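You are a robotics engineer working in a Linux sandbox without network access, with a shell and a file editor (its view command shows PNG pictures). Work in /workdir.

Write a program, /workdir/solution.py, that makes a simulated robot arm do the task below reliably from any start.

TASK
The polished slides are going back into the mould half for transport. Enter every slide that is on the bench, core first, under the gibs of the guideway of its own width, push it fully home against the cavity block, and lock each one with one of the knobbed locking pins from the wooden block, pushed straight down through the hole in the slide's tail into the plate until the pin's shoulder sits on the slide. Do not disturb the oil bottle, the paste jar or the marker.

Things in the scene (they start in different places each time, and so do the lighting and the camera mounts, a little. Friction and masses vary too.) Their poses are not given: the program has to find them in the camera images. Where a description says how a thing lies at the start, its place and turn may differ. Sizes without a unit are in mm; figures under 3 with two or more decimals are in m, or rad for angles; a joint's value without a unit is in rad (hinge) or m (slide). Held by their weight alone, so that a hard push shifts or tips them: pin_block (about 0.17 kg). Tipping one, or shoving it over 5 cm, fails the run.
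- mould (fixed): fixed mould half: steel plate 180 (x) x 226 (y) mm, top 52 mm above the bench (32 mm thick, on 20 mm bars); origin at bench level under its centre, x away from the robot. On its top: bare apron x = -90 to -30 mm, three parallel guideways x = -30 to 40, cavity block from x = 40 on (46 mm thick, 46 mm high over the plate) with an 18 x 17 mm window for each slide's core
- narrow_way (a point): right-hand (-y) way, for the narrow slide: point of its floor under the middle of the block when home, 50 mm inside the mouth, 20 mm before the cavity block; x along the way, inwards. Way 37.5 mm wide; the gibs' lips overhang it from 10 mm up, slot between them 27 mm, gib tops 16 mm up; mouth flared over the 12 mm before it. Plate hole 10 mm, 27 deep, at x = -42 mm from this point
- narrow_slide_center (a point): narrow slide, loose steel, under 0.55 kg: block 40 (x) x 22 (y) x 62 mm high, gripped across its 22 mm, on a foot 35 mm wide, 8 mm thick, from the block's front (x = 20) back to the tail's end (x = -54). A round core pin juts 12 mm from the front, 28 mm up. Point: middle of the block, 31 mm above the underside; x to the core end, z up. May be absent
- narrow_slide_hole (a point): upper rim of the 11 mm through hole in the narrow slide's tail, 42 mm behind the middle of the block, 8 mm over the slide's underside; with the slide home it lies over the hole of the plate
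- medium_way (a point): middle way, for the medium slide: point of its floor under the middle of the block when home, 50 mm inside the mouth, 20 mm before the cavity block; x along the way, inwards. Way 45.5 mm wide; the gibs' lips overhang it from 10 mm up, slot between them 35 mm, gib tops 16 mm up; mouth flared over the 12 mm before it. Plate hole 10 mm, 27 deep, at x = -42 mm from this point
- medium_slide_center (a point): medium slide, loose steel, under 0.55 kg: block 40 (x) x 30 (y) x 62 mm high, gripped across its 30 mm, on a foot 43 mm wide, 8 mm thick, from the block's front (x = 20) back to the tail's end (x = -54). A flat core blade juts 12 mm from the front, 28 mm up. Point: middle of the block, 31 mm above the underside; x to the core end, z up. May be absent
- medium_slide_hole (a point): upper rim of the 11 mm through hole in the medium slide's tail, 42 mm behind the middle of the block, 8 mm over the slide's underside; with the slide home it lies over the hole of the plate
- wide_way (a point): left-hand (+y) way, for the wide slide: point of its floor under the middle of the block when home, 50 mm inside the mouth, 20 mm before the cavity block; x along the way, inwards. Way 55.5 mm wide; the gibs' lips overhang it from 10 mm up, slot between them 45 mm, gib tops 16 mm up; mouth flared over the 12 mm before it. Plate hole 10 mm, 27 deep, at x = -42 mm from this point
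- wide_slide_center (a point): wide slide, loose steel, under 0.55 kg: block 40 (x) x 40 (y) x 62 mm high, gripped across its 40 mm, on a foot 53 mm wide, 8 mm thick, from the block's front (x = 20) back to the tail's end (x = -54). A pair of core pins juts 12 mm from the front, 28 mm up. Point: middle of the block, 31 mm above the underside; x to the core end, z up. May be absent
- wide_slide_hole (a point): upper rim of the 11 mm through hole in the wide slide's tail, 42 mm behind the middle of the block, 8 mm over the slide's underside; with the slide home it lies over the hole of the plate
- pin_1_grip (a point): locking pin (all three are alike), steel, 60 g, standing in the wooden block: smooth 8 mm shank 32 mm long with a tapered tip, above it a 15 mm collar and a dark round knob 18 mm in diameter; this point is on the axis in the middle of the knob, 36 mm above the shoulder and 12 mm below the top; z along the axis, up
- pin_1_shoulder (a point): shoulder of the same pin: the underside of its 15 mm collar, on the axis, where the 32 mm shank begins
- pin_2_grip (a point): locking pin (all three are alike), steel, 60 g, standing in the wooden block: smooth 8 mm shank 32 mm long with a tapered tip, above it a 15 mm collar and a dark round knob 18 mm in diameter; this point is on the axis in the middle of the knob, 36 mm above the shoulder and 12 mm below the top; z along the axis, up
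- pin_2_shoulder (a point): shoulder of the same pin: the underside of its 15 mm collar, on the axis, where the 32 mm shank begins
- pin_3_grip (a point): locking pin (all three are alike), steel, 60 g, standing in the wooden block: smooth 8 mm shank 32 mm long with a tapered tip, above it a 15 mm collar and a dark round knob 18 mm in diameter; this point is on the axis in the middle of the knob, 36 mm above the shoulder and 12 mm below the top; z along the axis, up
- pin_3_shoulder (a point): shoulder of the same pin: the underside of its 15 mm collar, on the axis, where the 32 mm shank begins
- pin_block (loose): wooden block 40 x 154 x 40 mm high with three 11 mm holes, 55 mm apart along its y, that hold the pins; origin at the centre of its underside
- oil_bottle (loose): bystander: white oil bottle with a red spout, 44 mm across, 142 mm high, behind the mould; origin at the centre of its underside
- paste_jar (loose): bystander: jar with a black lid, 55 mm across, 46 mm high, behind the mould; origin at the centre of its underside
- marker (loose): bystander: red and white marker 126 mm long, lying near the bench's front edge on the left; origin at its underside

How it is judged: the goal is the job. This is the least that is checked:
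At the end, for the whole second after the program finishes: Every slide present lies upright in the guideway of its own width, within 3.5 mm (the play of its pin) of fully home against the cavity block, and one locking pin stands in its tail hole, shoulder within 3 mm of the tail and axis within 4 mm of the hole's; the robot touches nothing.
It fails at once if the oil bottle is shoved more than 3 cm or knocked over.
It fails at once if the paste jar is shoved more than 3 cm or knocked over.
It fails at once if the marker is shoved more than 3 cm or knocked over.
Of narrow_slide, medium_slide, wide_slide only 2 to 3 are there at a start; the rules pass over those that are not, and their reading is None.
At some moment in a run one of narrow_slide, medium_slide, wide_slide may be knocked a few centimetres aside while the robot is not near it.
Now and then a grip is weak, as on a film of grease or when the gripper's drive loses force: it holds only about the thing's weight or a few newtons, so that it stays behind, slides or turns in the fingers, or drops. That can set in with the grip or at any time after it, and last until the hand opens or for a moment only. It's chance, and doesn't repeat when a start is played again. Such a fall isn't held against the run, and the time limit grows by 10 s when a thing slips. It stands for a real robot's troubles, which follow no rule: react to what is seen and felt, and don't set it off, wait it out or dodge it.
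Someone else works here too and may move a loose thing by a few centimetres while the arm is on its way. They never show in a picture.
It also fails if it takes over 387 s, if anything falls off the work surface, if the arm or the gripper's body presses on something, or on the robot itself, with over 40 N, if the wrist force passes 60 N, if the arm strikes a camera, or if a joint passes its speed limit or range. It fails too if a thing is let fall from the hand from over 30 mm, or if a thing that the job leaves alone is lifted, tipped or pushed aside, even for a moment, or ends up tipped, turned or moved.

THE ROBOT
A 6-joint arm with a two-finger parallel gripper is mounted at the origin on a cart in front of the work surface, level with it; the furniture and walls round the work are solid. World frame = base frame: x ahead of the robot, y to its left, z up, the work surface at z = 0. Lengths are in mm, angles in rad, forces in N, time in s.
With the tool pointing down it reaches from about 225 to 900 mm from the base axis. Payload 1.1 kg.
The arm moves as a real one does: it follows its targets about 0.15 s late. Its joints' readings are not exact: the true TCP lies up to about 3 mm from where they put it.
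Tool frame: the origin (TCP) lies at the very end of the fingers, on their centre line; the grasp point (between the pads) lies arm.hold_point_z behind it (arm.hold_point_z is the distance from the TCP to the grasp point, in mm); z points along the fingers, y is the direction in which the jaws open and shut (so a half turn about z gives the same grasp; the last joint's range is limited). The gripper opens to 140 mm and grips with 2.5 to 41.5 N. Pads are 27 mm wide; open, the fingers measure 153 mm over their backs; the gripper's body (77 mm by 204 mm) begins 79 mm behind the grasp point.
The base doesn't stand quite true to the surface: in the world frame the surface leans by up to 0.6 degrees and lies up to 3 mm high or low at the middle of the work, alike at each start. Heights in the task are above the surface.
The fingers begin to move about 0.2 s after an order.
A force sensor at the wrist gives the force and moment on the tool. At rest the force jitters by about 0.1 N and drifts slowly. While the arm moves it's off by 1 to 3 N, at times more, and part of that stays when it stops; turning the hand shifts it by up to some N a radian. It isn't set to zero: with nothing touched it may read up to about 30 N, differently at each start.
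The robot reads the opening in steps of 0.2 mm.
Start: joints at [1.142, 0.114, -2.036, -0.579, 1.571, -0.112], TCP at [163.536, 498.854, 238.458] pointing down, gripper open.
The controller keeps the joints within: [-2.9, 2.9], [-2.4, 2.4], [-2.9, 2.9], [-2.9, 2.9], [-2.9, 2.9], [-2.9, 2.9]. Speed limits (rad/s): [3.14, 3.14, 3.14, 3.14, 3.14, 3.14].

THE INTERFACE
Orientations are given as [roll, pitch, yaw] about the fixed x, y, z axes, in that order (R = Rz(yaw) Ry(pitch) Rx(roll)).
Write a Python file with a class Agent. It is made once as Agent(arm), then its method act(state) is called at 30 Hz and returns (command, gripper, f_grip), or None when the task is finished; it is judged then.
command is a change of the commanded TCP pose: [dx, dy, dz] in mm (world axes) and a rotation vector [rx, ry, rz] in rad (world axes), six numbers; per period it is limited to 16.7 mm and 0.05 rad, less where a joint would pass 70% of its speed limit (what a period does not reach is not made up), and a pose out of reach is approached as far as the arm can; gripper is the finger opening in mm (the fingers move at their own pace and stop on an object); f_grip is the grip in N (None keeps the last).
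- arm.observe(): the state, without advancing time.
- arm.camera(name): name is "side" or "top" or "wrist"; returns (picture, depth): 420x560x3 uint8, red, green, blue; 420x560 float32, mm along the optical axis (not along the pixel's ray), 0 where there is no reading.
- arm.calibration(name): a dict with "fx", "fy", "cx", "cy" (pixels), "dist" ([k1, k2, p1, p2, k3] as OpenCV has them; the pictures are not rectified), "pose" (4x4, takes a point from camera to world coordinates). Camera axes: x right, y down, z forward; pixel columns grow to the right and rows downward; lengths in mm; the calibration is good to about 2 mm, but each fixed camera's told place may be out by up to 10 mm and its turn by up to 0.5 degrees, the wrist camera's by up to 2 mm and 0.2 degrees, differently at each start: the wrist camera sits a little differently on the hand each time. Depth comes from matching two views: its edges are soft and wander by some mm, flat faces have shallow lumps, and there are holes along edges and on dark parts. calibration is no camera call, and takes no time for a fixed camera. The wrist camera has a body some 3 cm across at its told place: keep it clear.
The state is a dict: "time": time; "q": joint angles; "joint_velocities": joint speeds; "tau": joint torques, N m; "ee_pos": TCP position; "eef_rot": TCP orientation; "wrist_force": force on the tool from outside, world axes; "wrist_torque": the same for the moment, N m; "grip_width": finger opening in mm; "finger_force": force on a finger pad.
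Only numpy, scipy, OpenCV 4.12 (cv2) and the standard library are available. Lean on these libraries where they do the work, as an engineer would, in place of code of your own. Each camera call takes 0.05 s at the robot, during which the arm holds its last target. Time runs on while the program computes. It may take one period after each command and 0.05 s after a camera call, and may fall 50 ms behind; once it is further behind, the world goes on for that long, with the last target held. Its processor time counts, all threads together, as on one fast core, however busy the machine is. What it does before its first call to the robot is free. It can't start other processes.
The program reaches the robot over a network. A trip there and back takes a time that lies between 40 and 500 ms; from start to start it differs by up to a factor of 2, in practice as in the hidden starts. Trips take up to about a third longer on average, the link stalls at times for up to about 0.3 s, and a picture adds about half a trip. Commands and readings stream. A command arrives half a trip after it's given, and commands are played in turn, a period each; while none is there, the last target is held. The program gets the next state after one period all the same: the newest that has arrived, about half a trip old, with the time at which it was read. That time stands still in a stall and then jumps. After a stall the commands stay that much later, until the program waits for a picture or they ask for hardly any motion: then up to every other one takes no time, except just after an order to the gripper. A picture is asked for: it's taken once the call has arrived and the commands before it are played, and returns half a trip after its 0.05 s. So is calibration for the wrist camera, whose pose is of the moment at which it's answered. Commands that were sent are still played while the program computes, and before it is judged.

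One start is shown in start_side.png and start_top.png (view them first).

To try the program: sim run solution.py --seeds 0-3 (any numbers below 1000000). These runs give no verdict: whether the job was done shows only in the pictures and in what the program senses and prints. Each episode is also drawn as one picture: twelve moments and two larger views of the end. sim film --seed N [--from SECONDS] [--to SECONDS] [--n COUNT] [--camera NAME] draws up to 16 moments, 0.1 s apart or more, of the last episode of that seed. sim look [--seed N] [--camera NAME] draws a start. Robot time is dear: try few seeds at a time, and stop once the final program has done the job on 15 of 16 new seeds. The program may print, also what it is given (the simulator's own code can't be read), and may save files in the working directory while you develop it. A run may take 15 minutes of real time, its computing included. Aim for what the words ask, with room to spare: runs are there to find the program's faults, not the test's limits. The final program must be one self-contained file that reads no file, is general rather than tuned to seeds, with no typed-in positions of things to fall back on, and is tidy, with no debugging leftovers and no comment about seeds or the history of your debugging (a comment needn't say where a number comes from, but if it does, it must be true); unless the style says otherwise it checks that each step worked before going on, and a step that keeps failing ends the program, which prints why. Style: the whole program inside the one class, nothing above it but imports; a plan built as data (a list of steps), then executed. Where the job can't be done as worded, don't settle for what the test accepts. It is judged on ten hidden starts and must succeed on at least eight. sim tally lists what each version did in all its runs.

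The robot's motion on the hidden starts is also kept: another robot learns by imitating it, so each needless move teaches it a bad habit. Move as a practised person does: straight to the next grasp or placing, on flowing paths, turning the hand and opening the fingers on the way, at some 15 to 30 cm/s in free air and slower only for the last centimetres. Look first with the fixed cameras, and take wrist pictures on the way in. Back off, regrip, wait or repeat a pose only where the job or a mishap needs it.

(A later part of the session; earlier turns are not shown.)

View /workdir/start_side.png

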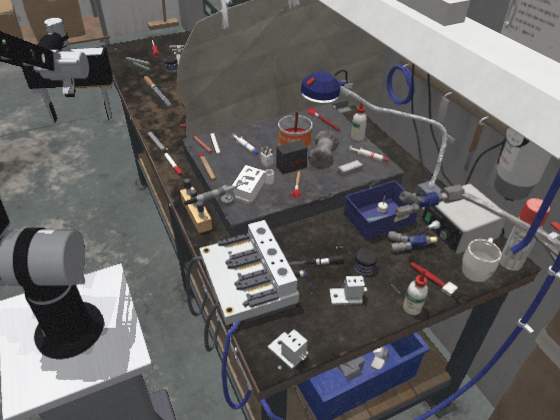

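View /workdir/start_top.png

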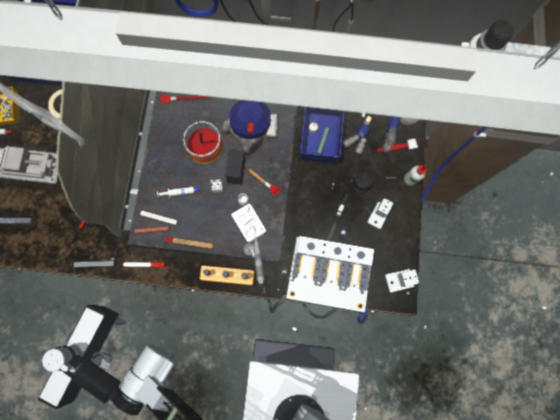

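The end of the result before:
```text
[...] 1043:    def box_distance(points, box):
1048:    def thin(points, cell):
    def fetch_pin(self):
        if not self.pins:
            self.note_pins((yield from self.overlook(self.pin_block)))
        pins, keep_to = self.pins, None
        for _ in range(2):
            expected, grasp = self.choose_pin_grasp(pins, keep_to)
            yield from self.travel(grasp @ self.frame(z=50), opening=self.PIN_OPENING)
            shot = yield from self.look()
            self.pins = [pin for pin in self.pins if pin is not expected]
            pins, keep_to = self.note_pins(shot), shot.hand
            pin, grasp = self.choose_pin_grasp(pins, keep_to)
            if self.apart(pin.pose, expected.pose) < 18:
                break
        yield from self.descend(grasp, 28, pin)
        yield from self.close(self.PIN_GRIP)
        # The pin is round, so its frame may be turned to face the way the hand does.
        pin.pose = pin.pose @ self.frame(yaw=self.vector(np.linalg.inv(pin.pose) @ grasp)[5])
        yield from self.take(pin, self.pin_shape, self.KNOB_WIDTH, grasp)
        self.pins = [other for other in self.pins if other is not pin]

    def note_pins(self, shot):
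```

```bash
cd /workdir; for s in $(seq 100 115); do sim film --seed $s --n 2 --camera top; done > tops.txt; cat tops.txt; python3 - <<'E'
import cv2,numpy as np
fs=[l.split()[-1] for l in open('tops.txt')]
T=[]
for f in fs:
    im=cv2.imread(f);a,b=im[:,:600],im[:,600:]
    g=lambda x:cv2.cvtColor(x,cv2.COLOR_BGR2GRAY)
    o=np.dstack([g(b),g(b),g(a)])
    cv2.putText(o,f[-7:-4],(5,60),0,1,(0,255,0),2);T.append(o)
for k in range(2):
    t=T[8*k:8*k+8]+[np.zeros_like(T[0])]
    cv2.imwrite(f'ov{k}.png',np.vstack([np.hstack(t[i:i+3]) for i in (0,3,6)]))
E
```

View /workdir/ov0.png

View /workdir/ov1.png

```text
picture: /workdir/pics/part_5_100.png
picture: /workdir/pics/part_6_101.png
picture: /workdir/pics/part_7_102.png
picture: /workdir/pics/part_8_103.png
picture: /workdir/pics/part_9_104.png
picture: /workdir/pics/part_10_105.png
picture: /workdir/pics/part_11_106.png
picture: /workdir/pics/part_12_107.png
picture: /workdir/pics/part_13_108.png
picture: /workdir/pics/part_14_109.png
picture: /workdir/pics/part_15_110.png
picture: /workdir/pics/part_16_111.png
picture: /workdir/pics/part_17_112.png
picture: /workdir/pics/part_18_113.png
picture: /workdir/pics/part_19_114.png
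picture: /workdir/pics/part_20_115.png
```

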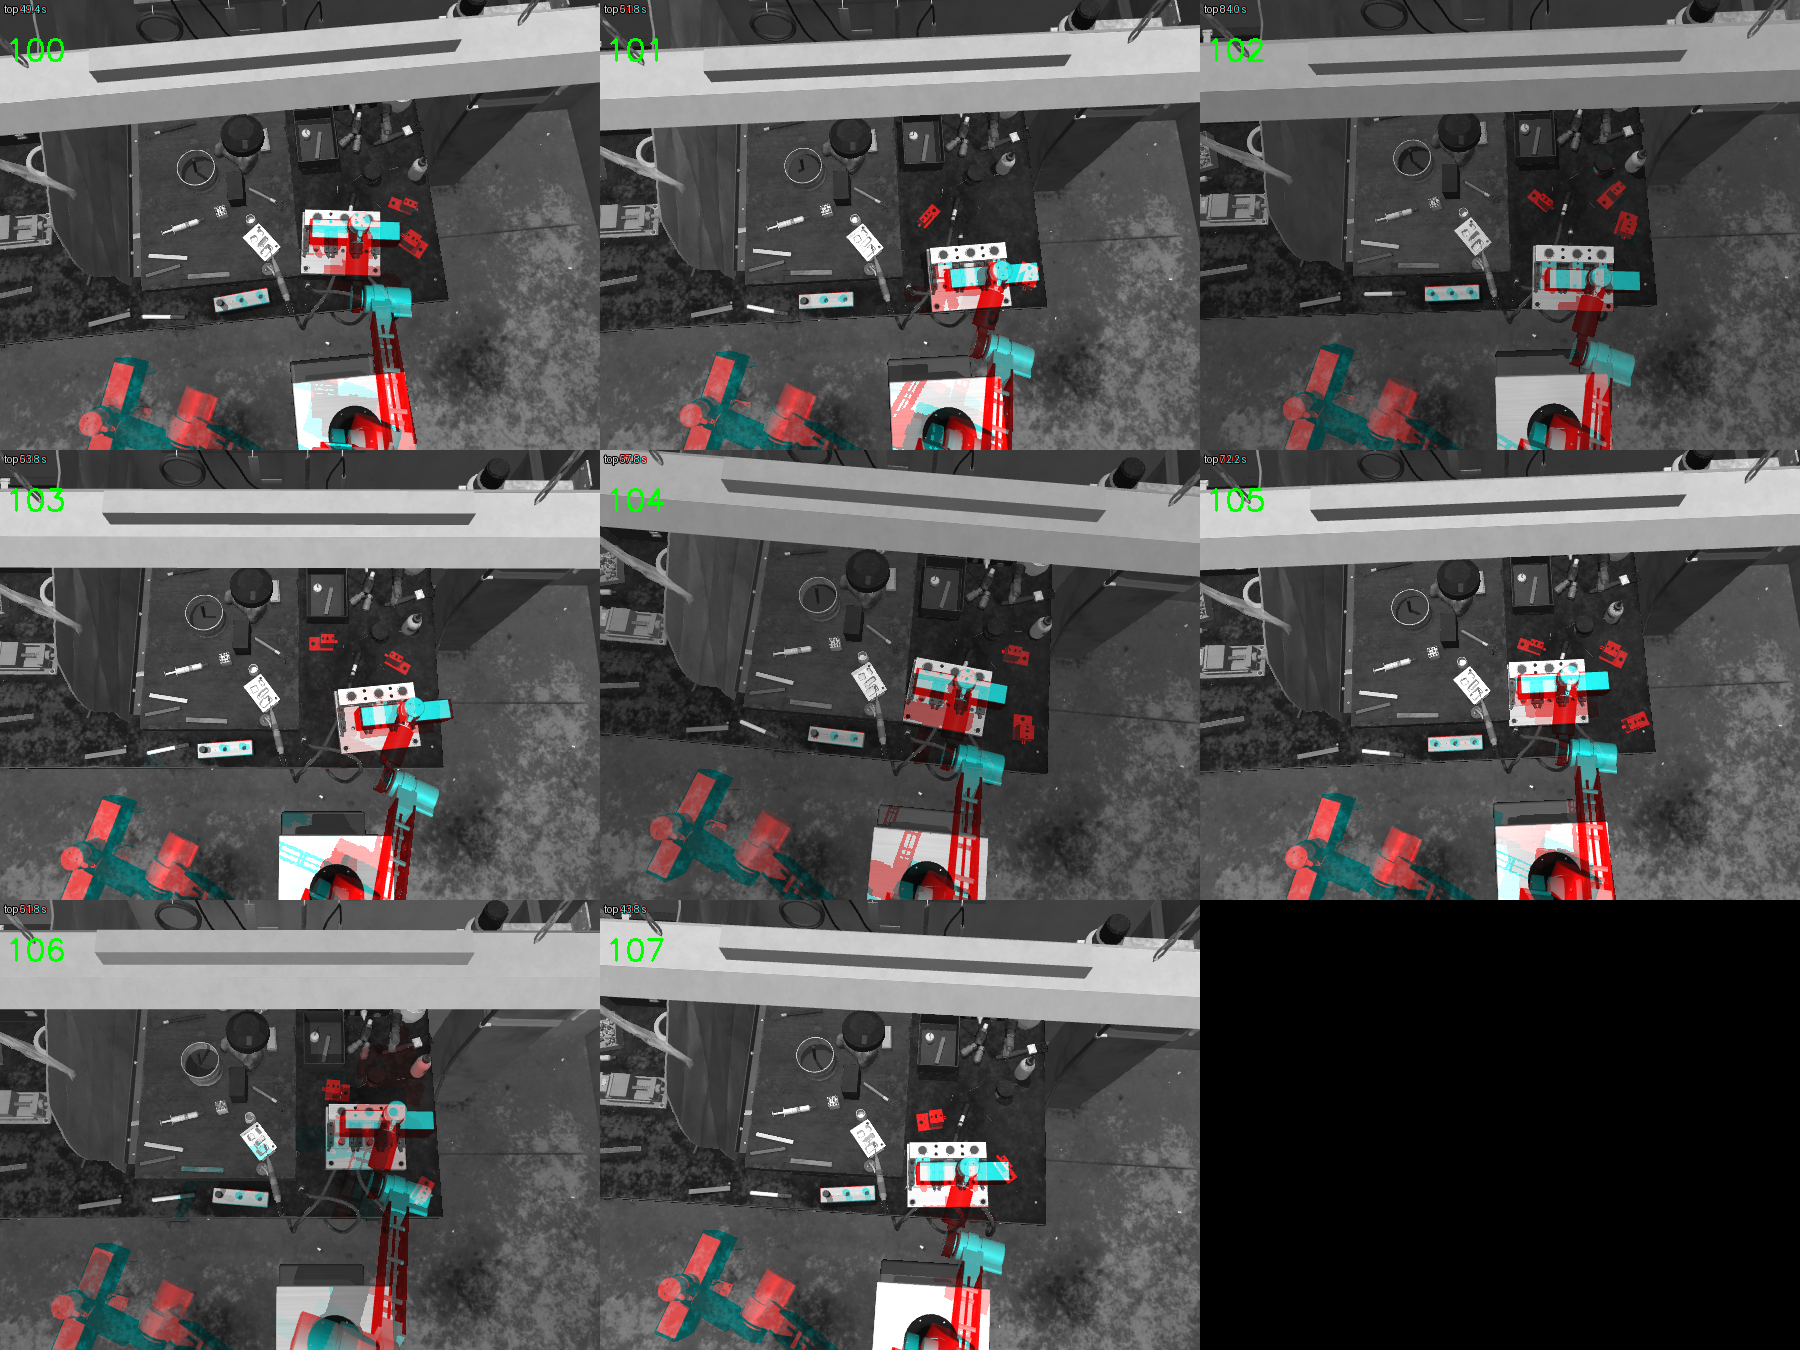

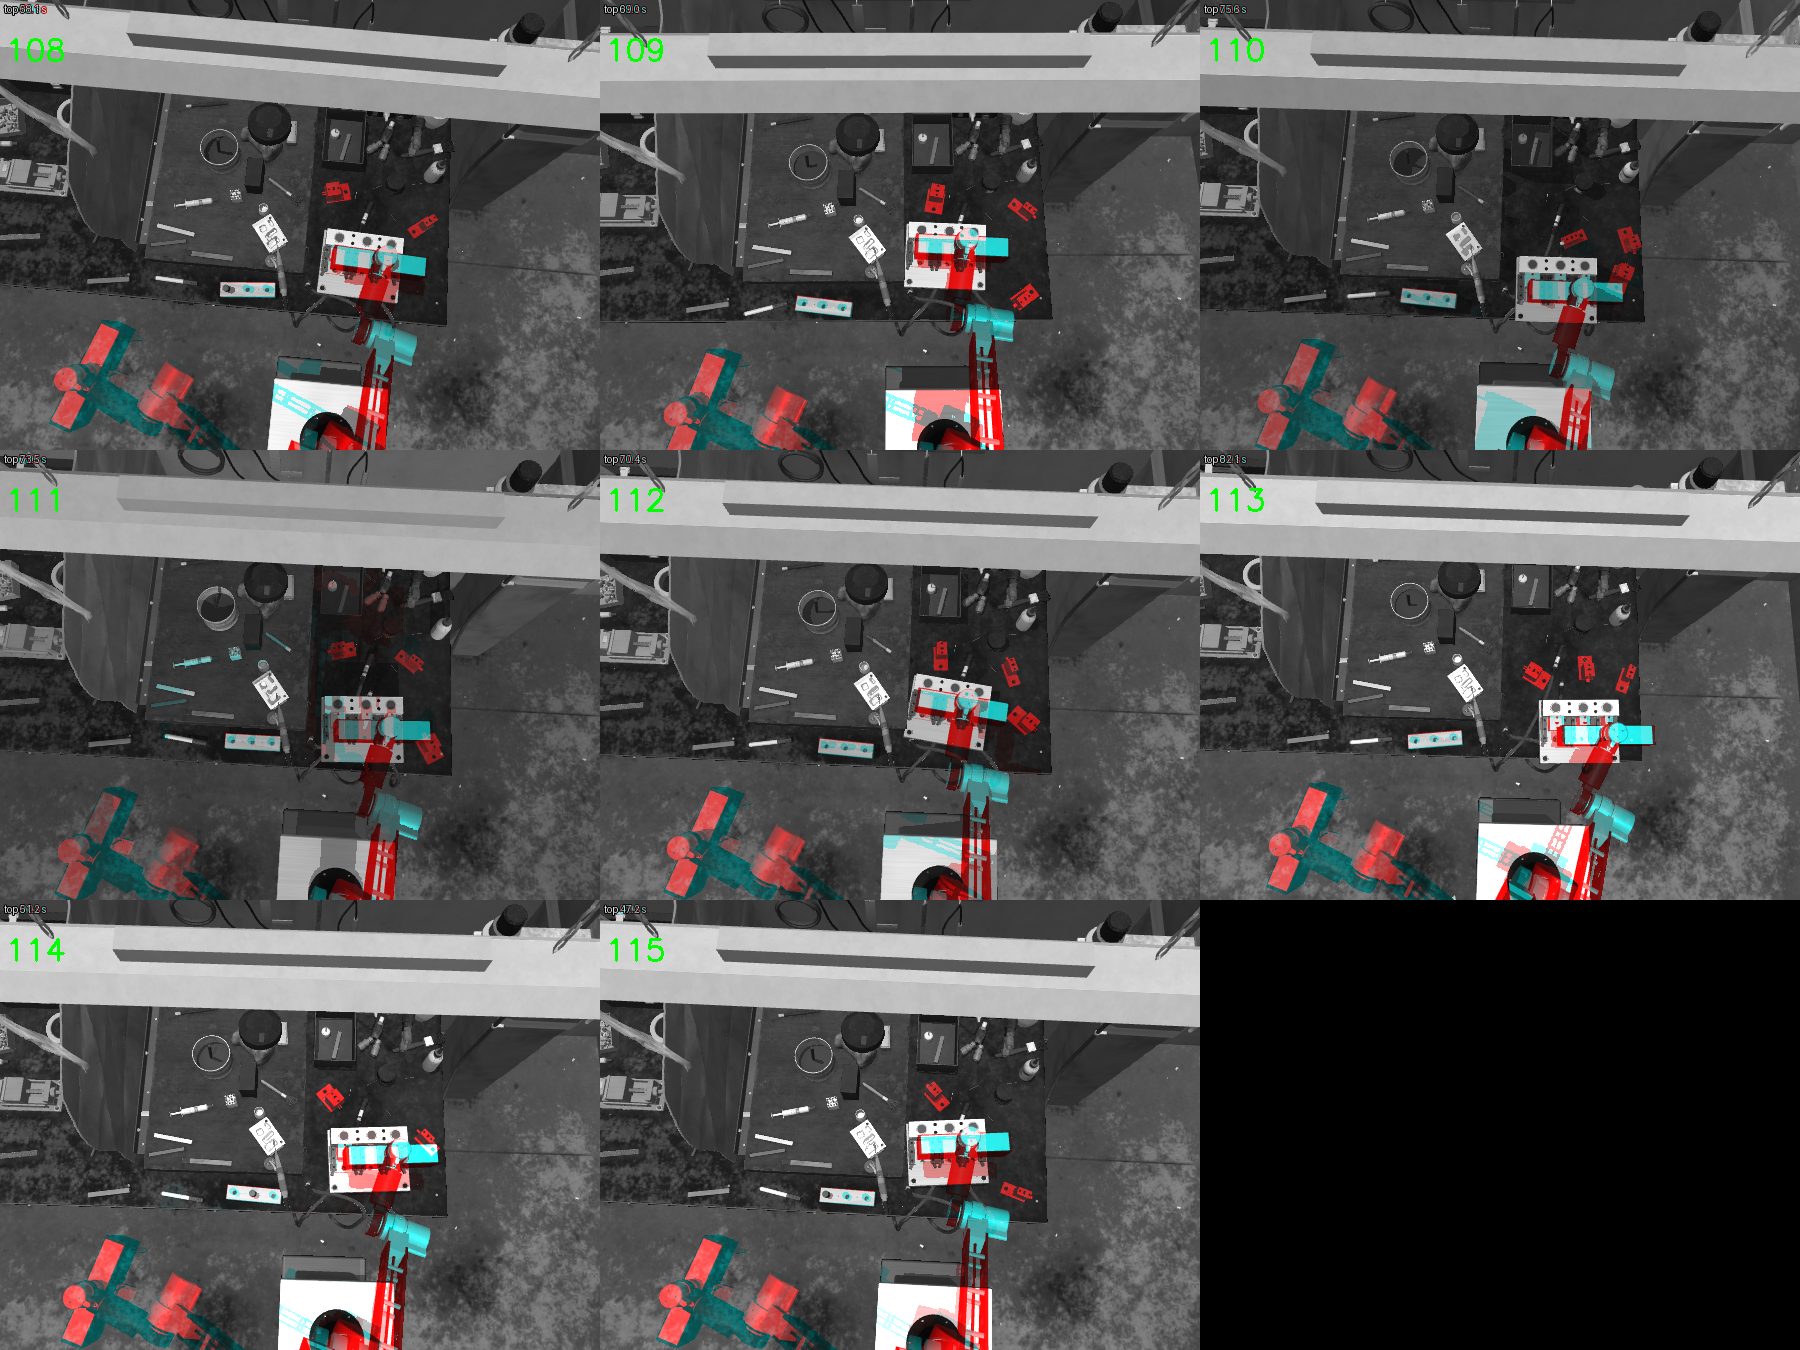

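```bash
cd /workdir; sed -n 1,566p solution.py
```

```bash
cd /workdir; sed -n 600,622p solution.py; sed -n 800,935p solution.py; sed -n 975,995p solution.py; grep -n DEBUG debug_version.py; python3 - <<'E'
import cv2,numpy as np
fs=[l.split()[-1] for l in open('tops.txt')]
for f in fs:
    im=cv2.imread(f).astype(float);r=[]
    for x in (im[:,:600],im[:,600:]):
        c=x[270:325,180:295];w=np.clip((c[...,2]-c[...,0]-25),0,None)
        m=(w>0.4*w.max()).astype(np.uint8);n,l,st,_=cv2.connectedComponentsWithStats(m);k=1+np.argmax(st[1:,4])
        h=np.zeros_like(m);cv2.fillConvexPoly(h,cv2.convexHull(np.argwhere(l==k)[:,::-1].copy()),1)
        p=np.argwhere(h)[:,::-1];e=np.linalg.eigh(np.cov(p.T))[1][:,1];r.append([*p.mean(0),np.degrees(np.arctan(e[1]/e[0]))])
    d=np.subtract(r[1],r[0]);print(f[-7:-4],(d[:2]*2.85).round(1),d[2].round(1))
E
```

```text
import itertools
from types import SimpleNamespace

import cv2
import numpy as np
from scipy import ndimage
from scipy.optimize import least_squares
from scipy.spatial.transform import Rotation


class Agent:
    """Enters the slides into their guideways and locks each one with a pin.

    The top camera gives a rough survey, from which a list of steps is built. Each step
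    is a generator of commands. Before a grasp or an insertion the wrist camera measures
    the target and the held thing in one picture, so that calibration errors cancel.

    Poses are 4x4 matrices. The hand frame is the tool frame turned over: origin at the
    TCP, z up along the fingers, x towards the camera. A slide's frame lies on its
    underside below the middle of the block, a pin's at its shoulder. Units: mm, rad, N.
    """

    class Mishap(Exception):
        """A step did not work out."""

    # Robot
    RATE = 30
    FAST, TURN_RATE = 260.0, 1.42
    SHOULDER_OFFSET, WRIST_LENGTH, SPIN_LIMIT = 58.7, 233.0, 2.86
    BUMP_FORCE, FULL_GRIP = 18.0, 41.0
    FLIP = np.diag([1.0, -1.0, -1.0, 1.0])

    # Mould: block width of each slide and y of its way
    WIDTH = {"narrow": 22.0, "medium": 30.0, "wide": 40.0}
    WAY_Y = {"narrow": -73.5, "medium": -6.4, "wide": 70.9}
    PLATE_Z, HOME_X, ENTRY_X = 52.0, 20.0, -65.0

    # Slides and pins
    SLIDE_LENGTH, SLIDE_HEIGHT, SLIDE_GRIP = 40.0, 62.0, 30.0
    UPRIGHT = np.cos(0.2)
    TAIL_HOLE = (-42.0, 0.0, 8.0)
    KNOB_WIDTH, KNOB_TOP, SHANK, PIN_GRIP = 18.0, 48.0, 32.0, 15.0
    PIN_OPENING = 40.0
    PIN_BLOCK_HEIGHT, BOTTLE_HEIGHT = 40.0, 142.0

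    TRIES = 5

    def __init__(self, arm):
        cv2.setNumThreads(1)
        self.arm = arm
        self.state = None
        self.target = None  # The commanded hand pose: x, y, z, roll, pitch, yaw.
        self.opening, self.grip = 140.0, self.SLIDE_GRIP
        self.held = None
        self.wrist, self.hand_eye, self.rays = None, None, {}
        self.jaw_centre = 0.0  # The y in the hand frame at which the wrist camera sees the jaws meet.
        self.mould, self.mould_is_rough, self.pin_block = None, True, None
        self.slides, self.pins, self.clutter = [], [], None
        self.plan, self.inspections = [], 0
        self.slide_models = {kind: self.slide_model(kind) for kind in self.WIDTH}
        self.mould_shape = self.mould_model()
        self.pin_shape = self.pin_model()
        self.program = self.run()

    def act(self, state):
        self.state = state
        command = next(self.program, None)
        return None if command is None else (command, self.opening, self.grip)

    # ------------------------------------------------------------------ plan

    def run(self):
        self.target = self.coordinates(self.hand())
        try:
            self.survey()
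            self.plan = self.make_plan()
            while self.plan:
                yield from self.execute(*self.plan.pop(0))
            print("All slides are home and locked.")
        except self.Mishap as mishap:
            print("Stopped:", mishap)

    def make_plan(self):
        """The slides, nearest first, then their pins, then a last check."""
        slides = sorted(self.slides, key=lambda slide: self.apart(slide.pose, self.hand()))
        return ([(self.enter_slide, slide) for slide in slides]
                + [(self.lock_slide, slide) for slide in slides]
                + [(self.inspect,)])

    def execute(self, step, *things):
        for _ in range(self.TRIES):
            try:
                yield from step(*things)
                return
            except self.Mishap as mishap:
                reason = f"{step.__name__}: {mishap}"
                print(f"At {self.state['time']:.0f} s, {reason}")
        raise self.Mishap(f"{reason} ({self.TRIES} tries)")

    def enter_slide(self, slide):
        if self.held is None:
            yield from self.fetch_slide(slide)
        yield from self.push_home(slide)

    def lock_slide(self, slide):
        if self.held is None:
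            yield from self.fetch_pin()
        yield from self.push_pin(slide)

    def inspect(self):
        """Withdraw, look at the whole mould, and plan again whatever is not as it should be."""
        yield from self.travel(self.way("medium", -30) @ self.frame(z=125))
        shot = yield from self.look()
        self.locate_mould(shot)
        knobs, repairs = self.find_standing_pins(shot), []
        for slide in self.slides:
            gap = self.gap_to_home(shot, slide)
            seat = self.way(slide.kind) @ self.frame(*self.TAIL_HOLE)
            pin = next((pin for pin in knobs if self.apart(pin.pose, seat) < 10), None)
            height = self.height_in(seat, pin.pose) if pin else np.inf
            print(f"The {slide.kind} slide is {gap:.1f} mm from home, its pin {height:.1f} mm from its seat.")
            if gap > 1.2:
                repairs.append((self.enter_slide, slide))
            if height > 2:
                self.pins += [pin] if pin else []
                slide.locked = False
                repairs.append((self.lock_slide, slide))
        self.inspections += 1
        if repairs and self.inspections >= self.TRIES:
            raise self.Mishap("a slide or a pin does not stay in place")
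        if repairs:
            self.plan += repairs + [(self.inspect,)]

    # ------------------------------------------------------------------ slides

    def fetch_slide(self, slide):
        shot = yield from self.sight(slide)
        if slide.pose[2, 2] < self.UPRIGHT:
            yield from self.stand_up(shot, slide)
            shot = yield from self.sight(slide)
            if slide.pose[2, 2] < self.UPRIGHT:
                raise self.Mishap("the slide has fallen over again")
        if slide.stand is None:
            slide.stand = slide.pose
        grasp, self.opening = self.choose_slide_grasp(shot, slide)
        yield from self.descend(grasp, self.SLIDE_HEIGHT + 10 - self.height_in(slide.pose, grasp), slide)
        yield from self.square_up(slide, grasp)
        slide.kind = min(self.WIDTH, key=lambda kind: abs(self.WIDTH[kind] - self.state["grip_width"]))
        yield from self.take(slide, self.slide_models[slide.kind], self.WIDTH[slide.kind], grasp)

    def sight(self, slide):
        """Bring the hand above a slide and measure it; follow it if it has been moved far."""
        if slide.lost:
            shot = yield from self.overlook(slide.pose)
            slide.pose = slide.pose @ self.frame(x=70, yaw=np.pi / 2)  # Where to look next if this fails.
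            self.locate_slide(shot, slide, within=300)
        for _ in range(2):
            expected = slide.pose
            x, y, z = self.apply(expected, (0, 0, self.SLIDE_HEIGHT / 2))
            yaw = self.vector(expected)[5] if expected[2, 2] > self.UPRIGHT else self.target[5]
            yield from self.travel(self.frame(x, y, z + 66, yaw=yaw), opening=64.0, wanted=slide)
            shot = yield from self.look()
            self.locate_slide(shot, slide, within=70)
            if self.apart(slide.pose, expected) < 30:
                break
        return shot

    def stand_up(self, shot, slide):
        """Take a slide that leans or lies, and stand it on the spot where it was first found."""
        model, known = self.slide_models[slide.kind], self.obstacles(absent=slide)
        around = np.vstack([known, self.seen_around(shot, slide)])
        spots = [] if slide.stand is None else slide.stand @ self.frames(0, 0, 3, 0, 0, np.arange(12) * np.pi / 6)
        spots = [spot for spot in spots
                 if self.box_distance(self.apply(np.linalg.inv(spot), known), model.bounds).min() > 4]
        options = []
        for turn, pitch, depth in itertools.product(range(4), np.linspace(-1, 1, 11), (10, 4, -1)):
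            width = self.SLIDE_LENGTH if turn % 2 else self.WIDTH[slide.kind]
            hold = self.frame(z=50, pitch=pitch, yaw=turn * np.pi / 2) @ self.frame(0, -self.jaw_centre, -depth)
            grasp = slide.pose @ hold
            room = self.clearance(grasp, width + 14, around) if self.can_reach(grasp) else 0
            if room < 1:
                continue
            for spot in spots:
                place = spot @ hold
                room_there = self.clearance(place, width + 14, known) if self.can_reach(place) else 0
                if room_there > 1:
                    turning = abs(self.coordinates(place)[5] - self.coordinates(grasp)[5])
                    merit = min(room, room_there, 6) + 0.3 * depth + 10 * (grasp[2, 2] + place[2, 2]) - 0.5 * turning
                    options.append((merit, grasp, spot, width))
        if not options:
            raise self.Mishap("the slide has fallen where the hand cannot stand it up")
        _, grasp, spot, width = max(options, key=lambda option: option[0])
        self.opening = width + 14
        yield from self.descend(grasp, 35, slide)
        yield from self.close(self.FULL_GRIP)
        yield from self.take(slide, model, width, grasp)
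        try:
            yield from self.travel(self.hand_for(spot), then=[(self.hand_for(spot), 15)])
            yield from self.wait(0.3)
        except self.Mishap:
            if self.held is None:
                raise
        yield from self.release(width + 14)

    def square_up(self, slide, grasp):
        """Close on a slide. One that points where the wrist cannot turn is first turned on the spot."""
        opening, pose = self.opening, self.target
        askew = self.wrap(self.vector(grasp)[5] - pose[5])
        yield from self.close(self.SLIDE_GRIP)
        if abs(askew) > 0.03 and self.state["grip_width"] > self.WIDTH[slide.kind] + 1:
            yield from self.move([(pose - (0, 0, -1.5, 0, 0, askew), 50)])
            yield from self.release(opening)
            yield from self.move([(pose, 50)])
            yield from self.close(self.SLIDE_GRIP)

    def choose_slide_grasp(self, shot, slide):
        """The deepest, most upright grasp of the block that keeps the hand clear."""
        width = self.WIDTH[slide.kind]
        points = np.vstack([self.seen_around(shot, slide), self.clutter[self.clutter[:, 2] > 104]])
        options = []
        for pitch, depth, gap in itertools.product((0, -.2, .2, -.35, .35), (28, 22, 17), (24, 14)):
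            grasp = (slide.pose @ self.frame(0, -self.jaw_centre, self.SLIDE_HEIGHT - depth + 10, pitch=pitch)
                     @ self.frame(z=-10))
            room = self.clearance(self.frame(*self.coordinates(grasp)), width + gap, points)
            options.append((min(room, 10) - 12 * abs(pitch) + .2 * depth + .1 * gap, grasp, width + gap))
            if room >= 10 and len(options) == 1:
                break
        return max(options, key=lambda option: option[0])[1:]

    def push_home(self, slide):
        """Lower the held slide to the apron, run it in under the gibs, let go and check that it is home."""
        def at(x, z=0.6):
            return self.hand_for(self.way(slide.kind, x) @ self.frame(z=z))

        def offset():
            return self.vector(np.linalg.inv(self.way(slide.kind, 0)) @ self.hand() @ self.held.pose)

        x, y, z, _, _, yaw = offset()
        entered = x > -52 and abs(y) < 6 and abs(z) < 5 and abs(yaw) < 0.25
        if not entered:
            yield from self.travel(at(self.ENTRY_X, 28))
        shot = yield from self.look(touching=entered)
        self.locate_mould(shot)
        self.locate_held(shot)
        legs = [] if entered else [(at(self.ENTRY_X, 12), 120), (at(self.ENTRY_X), 50)]
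        x = offset()[0]
        legs += [(at(stop), speed) for stop, speed in ((-42, 70), (-25, 40), (self.HOME_X - 6, 90)) if stop > x]
        legs.append((at(self.HOME_X + 0.6), 22))
        if not entered and not self.holds_well(at(self.HOME_X)):
            legs = legs[:2]  # Only stand it on the apron; the next try takes a fresh grip.
        try:
            yield from self.move(legs, blend=0.25)
            yield from self.wait(0.15)
        except self.Mishap:
            # A slide that jams on the plate can be let go and looked at; one in the air is kept.
            if self.held is None or offset()[2] > 6:
                raise
        yield from self.release(self.held.width + 18)
        shot = yield from self.look(settled=False)
        self.locate_mould(shot)
        gap = self.gap_to_home(shot, slide)
        if gap > 1:
            raise self.Mishap(f"the slide stopped {gap:.0f} mm short of home")

    def holds_well(self, hand):
        """Whether the slide, after any slip in the fingers, can be pushed home with the hand here."""
        x, _, z = self.apply(np.linalg.inv(self.held.pose), (0, 0, 8))
        return abs(x) < 14 and 28 < z < 58 and hand[2, 2] > np.cos(0.4)

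    # ------------------------------------------------------------------ pins

    def fetch_pin(self):
        if not self.pins:
            self.note_pins((yield from self.overlook(self.pin_block)))
        pins, keep_to = self.pins, None
        for _ in range(2):
            expected, grasp = self.choose_pin_grasp(pins, keep_to)
            yield from self.travel(grasp @ self.frame(z=50), opening=self.PIN_OPENING)
            shot = yield from self.look()
            self.pins = [pin for pin in self.pins if pin is not expected]
            pins, keep_to = self.note_pins(shot), shot.hand
            pin, grasp = self.choose_pin_grasp(pins, keep_to)
            if self.apart(pin.pose, expected.pose) < 18:
                break
        yield from self.descend(grasp, 28, pin)
        yield from self.close(self.PIN_GRIP)
        # The pin is round, so its frame may be turned to face the way the hand does.
        pin.pose = pin.pose @ self.frame(yaw=self.vector(np.linalg.inv(pin.pose) @ grasp)[5])
        yield from self.take(pin, self.pin_shape, self.KNOB_WIDTH, grasp)
        self.pins = [other for other in self.pins if other is not pin]

    def note_pins(self, shot):
        """Bring the list of free pins up to date with those in this picture, and return them."""
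        seats = [self.way(slide.kind) @ self.frame(*self.TAIL_HOLE) for slide in self.slides if not slide.locked]
        seen = [pin for pin in self.find_standing_pins(shot)
                if abs(self.height_in(self.mould, pin.pose) - self.PIN_BLOCK_HEIGHT) < 6
                or any(self.apart(pin.pose, seat) < 15 for seat in seats)]
        self.pins = seen + [old for old in self.pins if all(self.apart(old.pose, pin.pose) > 35 for pin in seen)]
        return seen

    def choose_pin_grasp(self, pins, keep_to):
        """The pin, and the grasp of its knob, that keep the hand clear with the least travel and turning."""
        if not pins:
            raise self.Mishap("no free pin is in view")
        obstacles, options = self.obstacles(), []
        for pin in pins:
            local = obstacles - pin.pose[:3, 3]
            points = obstacles[(np.linalg.norm(local[:, :2], axis=1) < 140) & (local[:, 2] > self.KNOB_TOP + 8)]
            upright = self.frame(*pin.pose[:3, 3] - self.mould[:3, 3]) @ self.mould
            for turn, lean in itertools.product(np.linspace(-np.pi / 2, np.pi / 2, 13), (0, -0.17, -0.3)):
                grasp = (upright @ self.frame(z=self.KNOB_TOP - 11, pitch=lean, yaw=turn)
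                         @ self.frame(0, -self.jaw_centre, -8))
                merit = min(self.clearance(grasp, self.PIN_OPENING, points), 10) - 2 * abs(turn) + 10 * lean
                merit -= (0.04 if keep_to is None else 0.2) * self.apart(pin.pose, self.hand())
                if keep_to is not None:
                    merit -= 10 * np.linalg.norm(grasp[:3, 0] - keep_to[:3, 0])
                options.append((merit, pin, grasp))
        return max(options, key=lambda option: option[0])[1:]

    def push_pin(self, slide):
        """Push the held pin down through the tail hole, after making sure that the slide is home."""
        def at(height, x=0.0, y=0.0):
            return self.hand_for(self.way(slide.kind) @ self.frame(*self.TAIL_HOLE) @ self.frame(x, y, height))

        def check(settled=True, touching=False):
            shot = yield from self.look(settled, touching)
            self.locate_mould(shot)
            self.locate_held(shot)
            return self.gap_to_home(shot, slide), self.height_in(at(0), shot.hand)

        # A slide that could not be seen may have been knocked so far back that the hand hid it.
        yield from self.travel(at(self.SHANK + self.SLIDE_HEIGHT, x=-65.0 if slide.lost else 0.0))
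        gap, _ = yield from check()
        if gap > 1:
            # The slide has been knocked back: draw it home with the pin's tip in its tail hole.
            x, y, _ = self.apply(np.linalg.inv(self.way(slide.kind)) @ slide.pose, self.TAIL_HOLE) - self.TAIL_HOLE
            self.grip, hooked = self.FULL_GRIP, self.SHANK - 7
            yield from self.move([(at(self.SHANK + self.SLIDE_HEIGHT, x, y), 100), (at(self.SHANK + 6, x, y), 130),
                                  (at(hooked, x, y), 25)], blend=0.25)
            reach = 3.3
            for _ in range(3):
                yield from self.move([(at(hooked, reach), 35)], blend=0.25)
                gap, _ = yield from check(touching=True)
                if not 0.6 < gap < 5:
                    break
                reach += gap
            self.grip = self.PIN_GRIP
            if gap > 1.5:
                yield from self.move([(at(hooked), 35), (at(self.SHANK + 6), 60)], blend=0.25)
                raise self.Mishap(f"the slide is still {gap:.0f} mm short of home")
            legs = [(at(hooked), 20)]
        else:
            legs = [(at(self.SHANK + self.SLIDE_HEIGHT), 130), (at(self.SHANK + 6), 130)]
        yield from self.move(legs + [(at(self.SHANK - 14), 30), (at(5), 70), (at(-0.4), 22)], blend=0.25)
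        yield from self.wait(0.1)
        _, height = yield from check(settled=False)
        if 1.5 < height < 15:
            yield from self.move([(at(-0.4), 22)], blend=0.25)
            yield from self.wait(0.2)
        elif height > 1.5:
            raise self.Mishap(f"the pin stands {height:.0f} mm high")
        yield from self.release(self.PIN_OPENING)
        slide.locked = True

    # ------------------------------------------------------------------ hand

    @staticmethod
    def hand_boxes(opening):
        """Fingers, their carriages, the body, the camera and the wrist, as (low corner, high corner)."""
        half = opening / 2
        return np.array([[(-14, half, 0), (14, half + 9, 70)], [(-14, -half - 9, 0), (14, -half, 70)],
                         [(-14, -half - 48, 70), (14, half + 48, 90)], [(-39, -102, 90), (39, 102, 170)],
                         [(45, -37, 150), (85, 3, 195)], [(-45, -45, 170), (45, 45, 280)]])

    def clearance(self, hand, opening, points):
        """Distance from the hand to the nearest points; negative if they are inside it."""
        local = self.apply(np.linalg.inv(hand), points)
        local = local[np.abs(local[:, :2]).max(axis=1) < 130]
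        if len(local) < 3:
            return np.inf
        distance = np.min([self.box_distance(local, box) for box in self.hand_boxes(opening)], axis=0)
        return np.partition(distance, 2)[2]

    def close(self, force):
        """Close the fingers and wait until they have come to rest."""
        start, readings = self.state["grip_width"], []
        self.opening, self.grip = 0.0, force
        for _ in range(3 * self.RATE):
            yield np.zeros(6)
            now, width = self.state["time"], self.state["grip_width"]
            readings.append((now, width))
            earlier = [w for t, w in readings if t < now - 0.09]
            if earlier and width < start - 1 and earlier[-1] - width < 0.3:
                return

    def take(self, thing, model, width, grasp):
        found = self.state["grip_width"]
        if abs(found - width) > 2.5:
            yield from self.release(found + 16)
            raise self.Mishap(f"the fingers closed to {found:.0f} mm, not {width:.0f}")
        self.held = SimpleNamespace(thing=thing, model=model, width=width, taken_at=self.target,
                                    pose=np.linalg.inv(grasp) @ thing.pose)

    def watch_grip(self):
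        """Give up a grip that is lost, or that goes slack while the thing can still be put back."""
        held = self.held
        if self.state["grip_width"] < held.width - 4:
            self.held, self.opening = None, held.width + 20
            if held.model is self.pin_shape:
                self.pins.append(held.thing)
            else:
                held.thing.pose, held.thing.lost = self.hand() @ held.pose, True
            raise self.Mishap("it slipped out of the fingers")
        if self.state["finger_force"] < 0.3 * self.grip and np.linalg.norm(self.target[:3] - held.taken_at[:3]) < 10:
            self.held = None
            yield from self.move([(held.taken_at, 60)], blend=0.2)
            yield from self.release(held.width + 16)
            if held.model is self.pin_shape:
                self.pins.append(held.thing)
            raise self.Mishap("the grip went slack")

    def release(self, opening):
        if self.held:
            self.held.thing.pose = self.hand() @ self.held.pose
        self.held, self.opening = None, opening
        yield from self.wait(0.27)

    def hand_for(self, pose):
        """The hand pose that puts the held thing at this pose."""
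        return pose @ np.linalg.inv(self.held.pose)

    # ------------------------------------------------------------------ motion

    def hand(self):
        return self.frame(*self.state["ee_pos"], *self.state["eef_rot"]) @ self.FLIP

    def posture(self, hand):
        """The first joint's angle, the hand's lean away from the base, and its spin about the last joint."""
        x, y, _ = self.apply(hand, (0, 0, self.WRIST_LENGTH))
        base = np.arctan2(y, x) - np.arcsin(self.SHOULDER_OFFSET / np.hypot(x, y))
        lean, _, spin = Rotation.from_matrix((self.frame(yaw=-base) @ hand)[:3, :3]).as_euler("YXZ")
        return base, lean, spin

    def can_reach(self, hand):
        """Whether the arm can take up a strongly tilted pose with its wrist well above the bench."""
        if hand[2, 2] < np.cos(1.01):
            return False
        _, lean, spin = self.posture(hand)
        radius = np.linalg.norm(self.apply(hand, (0, 0, self.WRIST_LENGTH))[:2])
        return lean > -0.55 and abs(spin) < self.SPIN_LIMIT - 0.2 and 320 < radius < 830

    def coordinates(self, hand):
        """Position and angles of the hand, with the yaw kept within the last joint's range."""
        base, _, spin = self.posture(hand)
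        result = self.vector(hand)
        result[5] = base + np.clip(spin, -self.SPIN_LIMIT, self.SPIN_LIMIT) + self.wrap(result[5] - base - spin)
        return result

    def command(self, goal):
        turn = self.frame(*goal)[:3, :3] @ self.frame(*self.target)[:3, :3].T
        step = np.r_[goal[:3] - self.target[:3], Rotation.from_matrix(turn).as_rotvec()]
        self.target = goal
        return step

    def move(self, legs, blend=0.35, opening=None):
        """Follow (pose, speed) legs with rounded corners; stop at a bump or a lost grip."""
        points, times = [self.target], [0.0]
        for pose, speed in legs:
            point = self.coordinates(pose) if pose.ndim == 2 else pose
            change = point - points[-1]
            duration = max(np.linalg.norm(change[:3]) / speed, np.linalg.norm(change[3:]) / self.TURN_RATE)
            points.append(point)
            times.append(times[-1] + duration + 1e-6)
        window = np.hanning(round(blend * self.RATE) + 4)[1:-1]
        ticks = np.arange(2 - len(window), times[-1] * self.RATE + len(window)) / self.RATE
        path = np.column_stack([np.convolve(np.interp(ticks, times, axis), window / window.sum(), "valid")
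                                for axis in np.transpose(points)])
        unloaded = self.state["wrist_force"].copy()
        for i, point in enumerate(path):
            if opening is not None and i >= min(times[1] * self.RATE + len(window), len(path) - 1):
                self.opening = opening
            yield self.command(point)
            force = np.linalg.norm(self.state["wrist_force"] - unloaded)
            if force > self.BUMP_FORCE:
                yield from self.give_way()
                raise self.Mishap(f"bumped into something with {force:.0f} N")
            if self.held:
                yield from self.watch_grip()

    def give_way(self):
        """Take the commanded pose back to a little short of where the arm is."""
        start, goal = self.target, self.coordinates(self.hand())
        ahead = start[:3] - goal[:3]
        goal[:3] -= 2 * ahead / max(np.linalg.norm(ahead), 2)
        change = goal - start
        count = int(max(np.linalg.norm(change[:3]) / 12, np.linalg.norm(change[3:]) / .04)) + 1
        for point in np.linspace(start, goal, count + 1)[1:]:
            yield self.command(point)
        yield from self.wait(0.8)

    def travel(self, hand, opening=None, wanted=None, then=()):
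        """Go to a pose, or as low above it as is safe, on the lowest arc that clears everything."""
        start, goal = self.target, self.coordinates(hand)
        share = np.linspace(0, 1, 21)
        path = start + share[:, None] * (goal - start)
        points = self.obstacles(wanted)
        floor = np.array([self.lowest_height(point, points, max(self.opening, opening or 0)) for point in path])
        path[:, 2] = np.maximum(path[:, 2], floor)
        for i, j in itertools.combinations(range(len(path)), 2):
            path[i:j + 1, 2] = np.maximum(path[i:j + 1, 2], np.linspace(path[i, 2], path[j, 2], j - i + 1))
        legs = [(path[0], 200)] + [(point, self.FAST) for point in path[1:]] + list(then)
        yield from self.move(legs, blend=0.4, opening=opening)

    def descend(self, grasp, rise, thing):
        """Go down to a grasp, the last part straight along the fingers."""
        yield from self.travel(grasp @ self.frame(z=rise), wanted=thing, then=[(grasp, 105)])
        yield from self.wait(0.07)

    def lowest_height(self, point, obstacles, opening):
        """The least TCP height at which hand and load pass over the obstacles here."""
        x, y, _, roll, pitch, yaw = point
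        local = self.apply(np.linalg.inv(self.frame(x, y, yaw=yaw)), obstacles)
        local = local[np.abs(local[:, :2]).max(axis=1) < 190]
        tilt = self.frame(roll=roll, pitch=pitch)
        parts = [(tilt, box) for box in self.hand_boxes(self.held.width if self.held else opening)]
        parts.append((tilt, np.array([(-14, -20, 0), (14, 20, 70)])))
        if self.held:
            parts.append((tilt @ self.held.pose, self.held.model.bounds))
        height = 0.0
        for pose, box in parts:
            corners = self.apply(pose, self.corners(box))
            low, high = corners.min(axis=0), corners.max(axis=0)
            below = np.all((local[:, :2] > low[:2] - 16) & (local[:, :2] < high[:2] + 16), axis=1)
            height = max(height, local[below, 2].max(initial=0.0) + 16 - low[2])
        return height

    def wait(self, seconds):
        for _ in range(round(seconds * self.RATE)):
            yield np.zeros(6)

    def look(self, settled=True, touching=False):
        """Take a wrist picture; one that a move is aimed by waits for the arm to come to rest."""
        for _ in range(2 * self.RATE if settled else 0):
            yield np.zeros(6)
            near = np.linalg.norm(self.state["ee_pos"] - self.target[:3]) < 4
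            if near and np.abs(self.state["joint_velocities"]).max() < 0.03:
                break
        picture, depth = self.arm.camera("wrist")
        self.state = self.arm.observe()
        if self.held:
            yield from self.watch_grip()
        hand = self.hand()
        if settled and not touching:
            measured = self.vector(hand)
            self.target = np.r_[measured[:3], self.target[3:] + self.wrap(measured[3:] - self.target[3:])]
        shot = self.make_shot("wrist", picture, depth, {**self.wrist, "pose": hand @ self.hand_eye})
        shot.hand = hand
        return shot

    def overlook(self, pose):
        """A wide wrist picture of the surroundings of a place."""
        yield from self.travel(self.frame(*pose[:2, 3], 200, yaw=self.target[5]), opening=110.0)
        return (yield from self.look())

    # ------------------------------------------------------------------ survey
```

```text
        return cv2.morphologyEx(mask.astype(np.uint8), operation, kernel) > 0

    def find_mould(self, shot):
        z = shot.cloud[..., 2]
        bright = shot.white > 70
        for blob in self.blobs(shot, (z > 86) & (z < 112) & self.morph(bright, cv2.MORPH_CLOSE, 7)):
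            if 195 < blob.long < 240 and 35 < blob.short < 65:
                return self.frame(*blob.centre, yaw=blob.angle % np.pi - np.pi / 2) @ self.frame(x=-63)
        raise self.Mishap("the mould was not found")

    def find_pin_block(self, shot):
        z = shot.cloud[..., 2]
        red, _, blue = np.moveaxis(shot.picture.astype(float), -1, 0)
        wood = self.morph(red > 1.25 * blue + 15, cv2.MORPH_CLOSE, 5)
        found = [blob for blob in self.blobs(shot, wood & (z > 25) & (z < 58))
                 if 120 < blob.long < 175 and 28 < blob.short < 58]
        if not found:
            raise self.Mishap("the pin block was not found")
        blob = max(found, key=lambda blob: len(blob.points))
        along_x, along_y = cv2.fitLine(blob.points[:, :2], cv2.DIST_L2, 0, 0.01, 0.01)[:2, 0]
        return self.frame(*blob.centre, yaw=np.arctan2(along_y, along_x) % np.pi - np.pi / 2)

    def find_slides(self, shot):
            for thing in self.pins + [slide for slide in self.slides if not slide.known]:
                thing.pose = shift @ thing.pose
        self.mould, self.mould_is_rough = pose, False

    def locate_held(self, shot):
        """Measure how the held thing sits in the fingers, where it can slide and pivot."""
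        held, is_pin = self.held, self.held.model is self.pin_shape
        spread = np.array((1, .01, 2, .001, .005, .001) if is_pin else (2, 2, 2, .005, .02, .02))
        pose, dots = self.refine(shot, held.model, shot.hand @ held.pose, spread)
        _, score = self.search(shot, held.model, pose[None], tolerance=1.2)
        if score < 0.35 or (not is_pin and dots < 2):
            pads, slipped = shot.hand @ self.frame(z=10), shot.hand @ held.pose
            for span, tolerance in ((np.linspace(-1, 1, 15), 2.5), (np.linspace(-0.15, 0.15, 7), 1.2)):
                slips = self.frames(14 * span, 0, 24 * span, 0, 0.6 * span, 0)
                slipped, _ = self.search(shot, held.model, pads @ slips @ np.linalg.inv(pads) @ slipped, tolerance)
            slipped, slipped_dots = self.refine(shot, held.model, slipped, spread * (2, 1, 1, 1, 4, 1))
            if self.search(shot, held.model, slipped[None], tolerance=1.2)[1] > score + 0.03:
                pose, dots = slipped, slipped_dots
        held.pose = np.linalg.inv(shot.hand) @ pose
        if dots == 2:
            self.jaw_centre = self.apply(held.pose, (0, 0, 45))[1]

    def find_standing_pins(self, shot):
        """Pins found by their knob tops, upright like the mould and turned as it is."""
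        pins = []
        for face in self.faces(shot):
            if 12 < face.short and face.long < 22 and face.pose[2, 2] > 0.97:
                pose = self.mould.copy()
                pose[:3, 3] = face.middle - self.KNOB_TOP * pose[:3, 2]
                _, score = self.search(shot, self.pin_shape, pose[None])
                if score > 0.4:
                    pins.append(SimpleNamespace(pose=pose))
        return pins

    # ------------------------------------------------------------------ model fitting

    def make_shot(self, name, picture, depth, calibration):
        focal = np.array([calibration["fx"], calibration["fy"]])
        centre = np.array([calibration["cx"], calibration["cy"]])
        matrix = np.vstack([np.c_[np.diag(focal), centre], [0, 0, 1]])
        if name not in self.rays:
            pixels = np.dstack(np.meshgrid(np.arange(depth.shape[1]), np.arange(depth.shape[0]))).astype(np.float32)
            rays = cv2.undistortPoints(pixels.reshape(-1, 1, 2), matrix, calibration["dist"])
            self.rays[name] = np.dstack([rays.reshape(pixels.shape), np.ones(depth.shape, np.float32)])
        pose = np.array(calibration["pose"])
        nearest = cv2.erode(np.where(depth > 0, depth, np.float32(1e4)), np.ones((5, 5), np.uint8))
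        return SimpleNamespace(
            relief=depth - nearest, picture=picture, white=np.minimum.reduce(cv2.split(picture)), depth=depth,
            shade=np.log(cv2.cvtColor(picture, cv2.COLOR_RGB2GRAY) + np.float32(10)),
            valid=depth > 0, cloud=cv2.transform(self.rays[name] * depth[..., None], pose[:3]),
            pose=pose, focal=focal, centre=centre, radial=calibration["dist"][[0, 1, 4]])

    def project(self, shot, points, with_depth=False):
        local = (points - shot.pose[:3, 3]) @ shot.pose[:3, :3]
        plane = local[..., :2] / local[..., 2:]
        r2 = np.minimum(plane[..., :1] ** 2 + plane[..., 1:] ** 2, 1.0)
        k1, k2, k3 = shot.radial
        pixels = plane * (1 + r2 * (k1 + r2 * (k2 + r2 * k3))) * shot.focal + shot.centre
        return (pixels, local[..., 2]) if with_depth else pixels

    def sample(self, shot, points):
        """Pixel of each point, and how far behind it the seen surface lies (nan: unseen)."""
        pixels, depth = self.project(shot, points, with_depth=True)
        column, row = np.moveaxis(np.rint(pixels).astype(int), -1, 0)
        inside = (row >= 0) & (row < shot.depth.shape[0]) & (column >= 0) & (column < shot.depth.shape[1])
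        row, column = row * inside, column * inside
        seen = shot.depth[row, column]
        return (row, column), np.where(inside & (seen > 0), seen - depth, np.nan)

    def search(self, shot, model, guesses, tolerance=2.5):
        """The guess at which most of the model's surface is seen and least is seen through.

        Its score nears 1 when all of the surface that faces the camera and is not hidden is seen.
        """
        count = np.clip(60000 // len(guesses), 150, None)
        points, normals = model.points[:count], model.normals[:count]
        camera = np.einsum("gi,gij->gj", shot.pose[:3, 3] - guesses[:, :3, 3], guesses[:, :3, :3])
        facing = (camera @ normals.T - np.sum(points * normals, axis=1)) / np.linalg.norm(camera, axis=1, keepdims=True)
        weight = np.sqrt(np.maximum(facing - 0.1, 0))
        index, behind = self.sample(shot, points @ np.swapaxes(guesses[:, :3, :3], 1, 2) + guesses[:, None, :3, 3])
        through = behind - shot.relief[index] > 2 * tolerance
        score = np.nansum(weight * np.exp(-(behind / tolerance) ** 2) - through * (0.3 + weight), axis=1)
        best = np.argmax(score)
        return guesses[best], score[best] / np.sum(weight[best] * np.where(behind[best] > -2 * tolerance, 1, 0.25))

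    def find_dots(self, shot, model, pose, reach):
        """The model's dark round marks that show in the picture, and their pixels."""
        marks, pixels, step = [], [], 0.4
        for *centre, radius in model.dots:
            (row, _), behind = self.sample(shot, self.apply(pose, centre))
            if row == 0 or abs(behind) > 8:
                continue
            inner, extra = int((radius + 1.5) / step), int(reach / step)
            y, x = np.mgrid[-inner - extra:inner + extra + 1, -inner - extra:inner + extra + 1] * step
            grid = self.project(shot, self.apply(pose, np.dstack([x, y, 0 * x]) + centre))
            patch = cv2.remap(shot.shade, grid.astype(np.float32), None, cv2.INTER_LINEAR)
            disc = np.clip(np.hypot(x, y) - radius + 0.5, 0, 1)[extra:-extra, extra:-extra]
            match = cv2.matchTemplate(patch, disc.astype(np.float32), cv2.TM_CCOEFF_NORMED)
            _, score, _, (j, i) = cv2.minMaxLoc(match)
            if score > 0.72 and 0 < min(i, j) and max(i, j) < 2 * extra:
                peak = [k + (a - c) / (2 * (a - 2 * b + c) - 1e-9)
                        for k, (a, b, c) in ((j, match[i, j - 1:j + 2]), (i, match[i - 1:i + 2, j]))]
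                marks.append(centre)
                pixels.append(self.project(shot, self.apply(pose, np.r_[np.subtract(peak, extra) * step, 0] + centre)))
        return np.reshape(marks, (-1, 3)), np.reshape(pixels, (-1, 2))

    def refine(self, shot, model, pose, spread, reach=4):
        """Fit a pose to the marks and the depth; return it and the number of marks that agree.

        Spread says how far each coordinate may be out, reach how far from its place a mark is sought.
        """
        marks, pixels = self.find_dots(shot, model, pose, reach)
        change, fitted = np.zeros(6), pose
        for gate in (6.0, 2.5):
            points = self.apply(fitted, model.points)
            index, behind = self.sample(shot, points)
            view = shot.pose[:3, 3] - points
            facing = np.sum(view * (model.normals @ fitted[:3, :3].T), axis=1) / np.linalg.norm(view, axis=1)
            used = (np.abs(behind) < gate) & (facing > 0.2)
            seen, surface, normals = shot.cloud[index][used], model.points[used], model.normals[used]

            def residuals(change):
                trial = pose @ self.frame(*change)
                off_surface = np.sum(((seen - trial[:3, 3]) @ trial[:3, :3] - surface) * normals, axis=1)
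                off_mark = self.project(shot, self.apply(trial, marks)) - pixels
                return np.r_[off_surface, off_mark.ravel() / 0.3, change / spread]

            change = least_squares(residuals, change, loss="soft_l1", x_scale=spread, ftol=1e-4).x
            fitted = pose @ self.frame(*change)
        errors = np.linalg.norm(self.project(shot, self.apply(fitted, marks)) - pixels, axis=1)
        return fitted, int(np.sum(errors < 1.5))

    # ------------------------------------------------------------------ shapes

    def slide_model(self, kind):
        """Block, foot and core, the two screw heads on top, and each face with its size."""
                               bounds=np.array([boxes[:, 0].min(axis=0), boxes[:, 1].max(axis=0)]))

    def pin_model(self):
        """The pin as the depth picture shows it: its round parts come out a little thin."""
        radius, points, normals = self.KNOB_WIDTH / 2, [], []
        for r, low, high in ((3.3, -26, -3), (6.7, 3, 21), (8.3, 26, 46)):
            angles = np.linspace(0, 2 * np.pi, 4 * round(0.8 * r), endpoint=False)
            for angle, z in itertools.product(angles, np.arange(low, high, 2.0)):
                points.append((r * np.cos(angle), r * np.sin(angle), z))
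                normals.append((np.cos(angle), np.sin(angle), 0))
        for x, y in itertools.product(np.arange(-8, 9, 2.0), repeat=2):
            if np.hypot(x, y) < radius - 0.9:
                points.append((x, y, self.KNOB_TOP))
                normals.append((0, 0, 1))
        order = np.random.default_rng(0).permutation(len(points))
        return SimpleNamespace(points=np.array(points)[order], normals=np.array(normals)[order], dots=[],
                               bounds=np.array([(-radius, -radius, -self.SHANK), (radius, radius, self.KNOB_TOP)]))

    # ------------------------------------------------------------------ geometry

    @staticmethod
193:        print("stand up", self.vector(grasp).round(2), self.vector(np.linalg.inv(slide.pose) @ grasp).round(2), self.vector(spot).round(2))  # DEBUG
227:            print("grasp", round(room, 1), end=" ") if len(options) == 1 else None  # DEBUG
320:        best = max(options, key=lambda option: option[0])  # DEBUG
321:        print("pin grasp", self.vector(best[2]).round(2), round(self.clearance(best[2], 40, obstacles[obstacles[:, 2] > 96]), 1))  # DEBUG
401:        print("closed", width, self.state["grip_width"], self.state["finger_force"])  # DEBUG
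753:        print(sorted([(round(float(f[0]), 2), f[1]) for f in found])[-4:], end=" ")  # DEBUG
763:        print("slide", kind, self.vector(np.linalg.inv(slide.pose) @ pose).round(3))  # DEBUG
780:        print("gap", slide.kind, self.vector(np.linalg.inv(home) @ pose).round(3), round(float(score), 2), dots)  # DEBUG
802:        print("mould", self.vector(pose).round(4), dots)  # DEBUG
819:        print("score", round(float(score), 2), end=" ")  # DEBUG
826:            print("slipped", round(self.search(shot, held.model, slipped[None], tolerance=1.2)[1], 2), end=" ")  # DEBUG
829:        print("held", self.vector(held.pose).round(3), self.vector(np.linalg.inv(shot.hand) @ pose).round(3), dots)  # DEBUG
842:                print("knob", pose[:3, 3].round(1), round(face.short, 1), round(face.long, 1), round(float(score), 2))  # DEBUG
100 [1.2 1.6] 0.7
101 [0.9 0.9] 0.1
102 [-0.5  2.1] -0.0
103 [0.3 1.6] 0.8
104 [0.1 1.5] 0.7
105 [0.1 2.4] 0.0
106 [0.8 1.4] 0.9
107 [1.1 1.5] 0.6
108 [0.3 1.3] 1.5
109 [1.8 2.2] -0.3
110 [-2.2 12.5] -0.1
111 [0.8 1.7] -0.7
112 [0.2 2.3] -0.2
113 [0.3 2.3] 0.0
114 [0.2 1.2] 0.3
115 [0.8 1.6] 0.7
```

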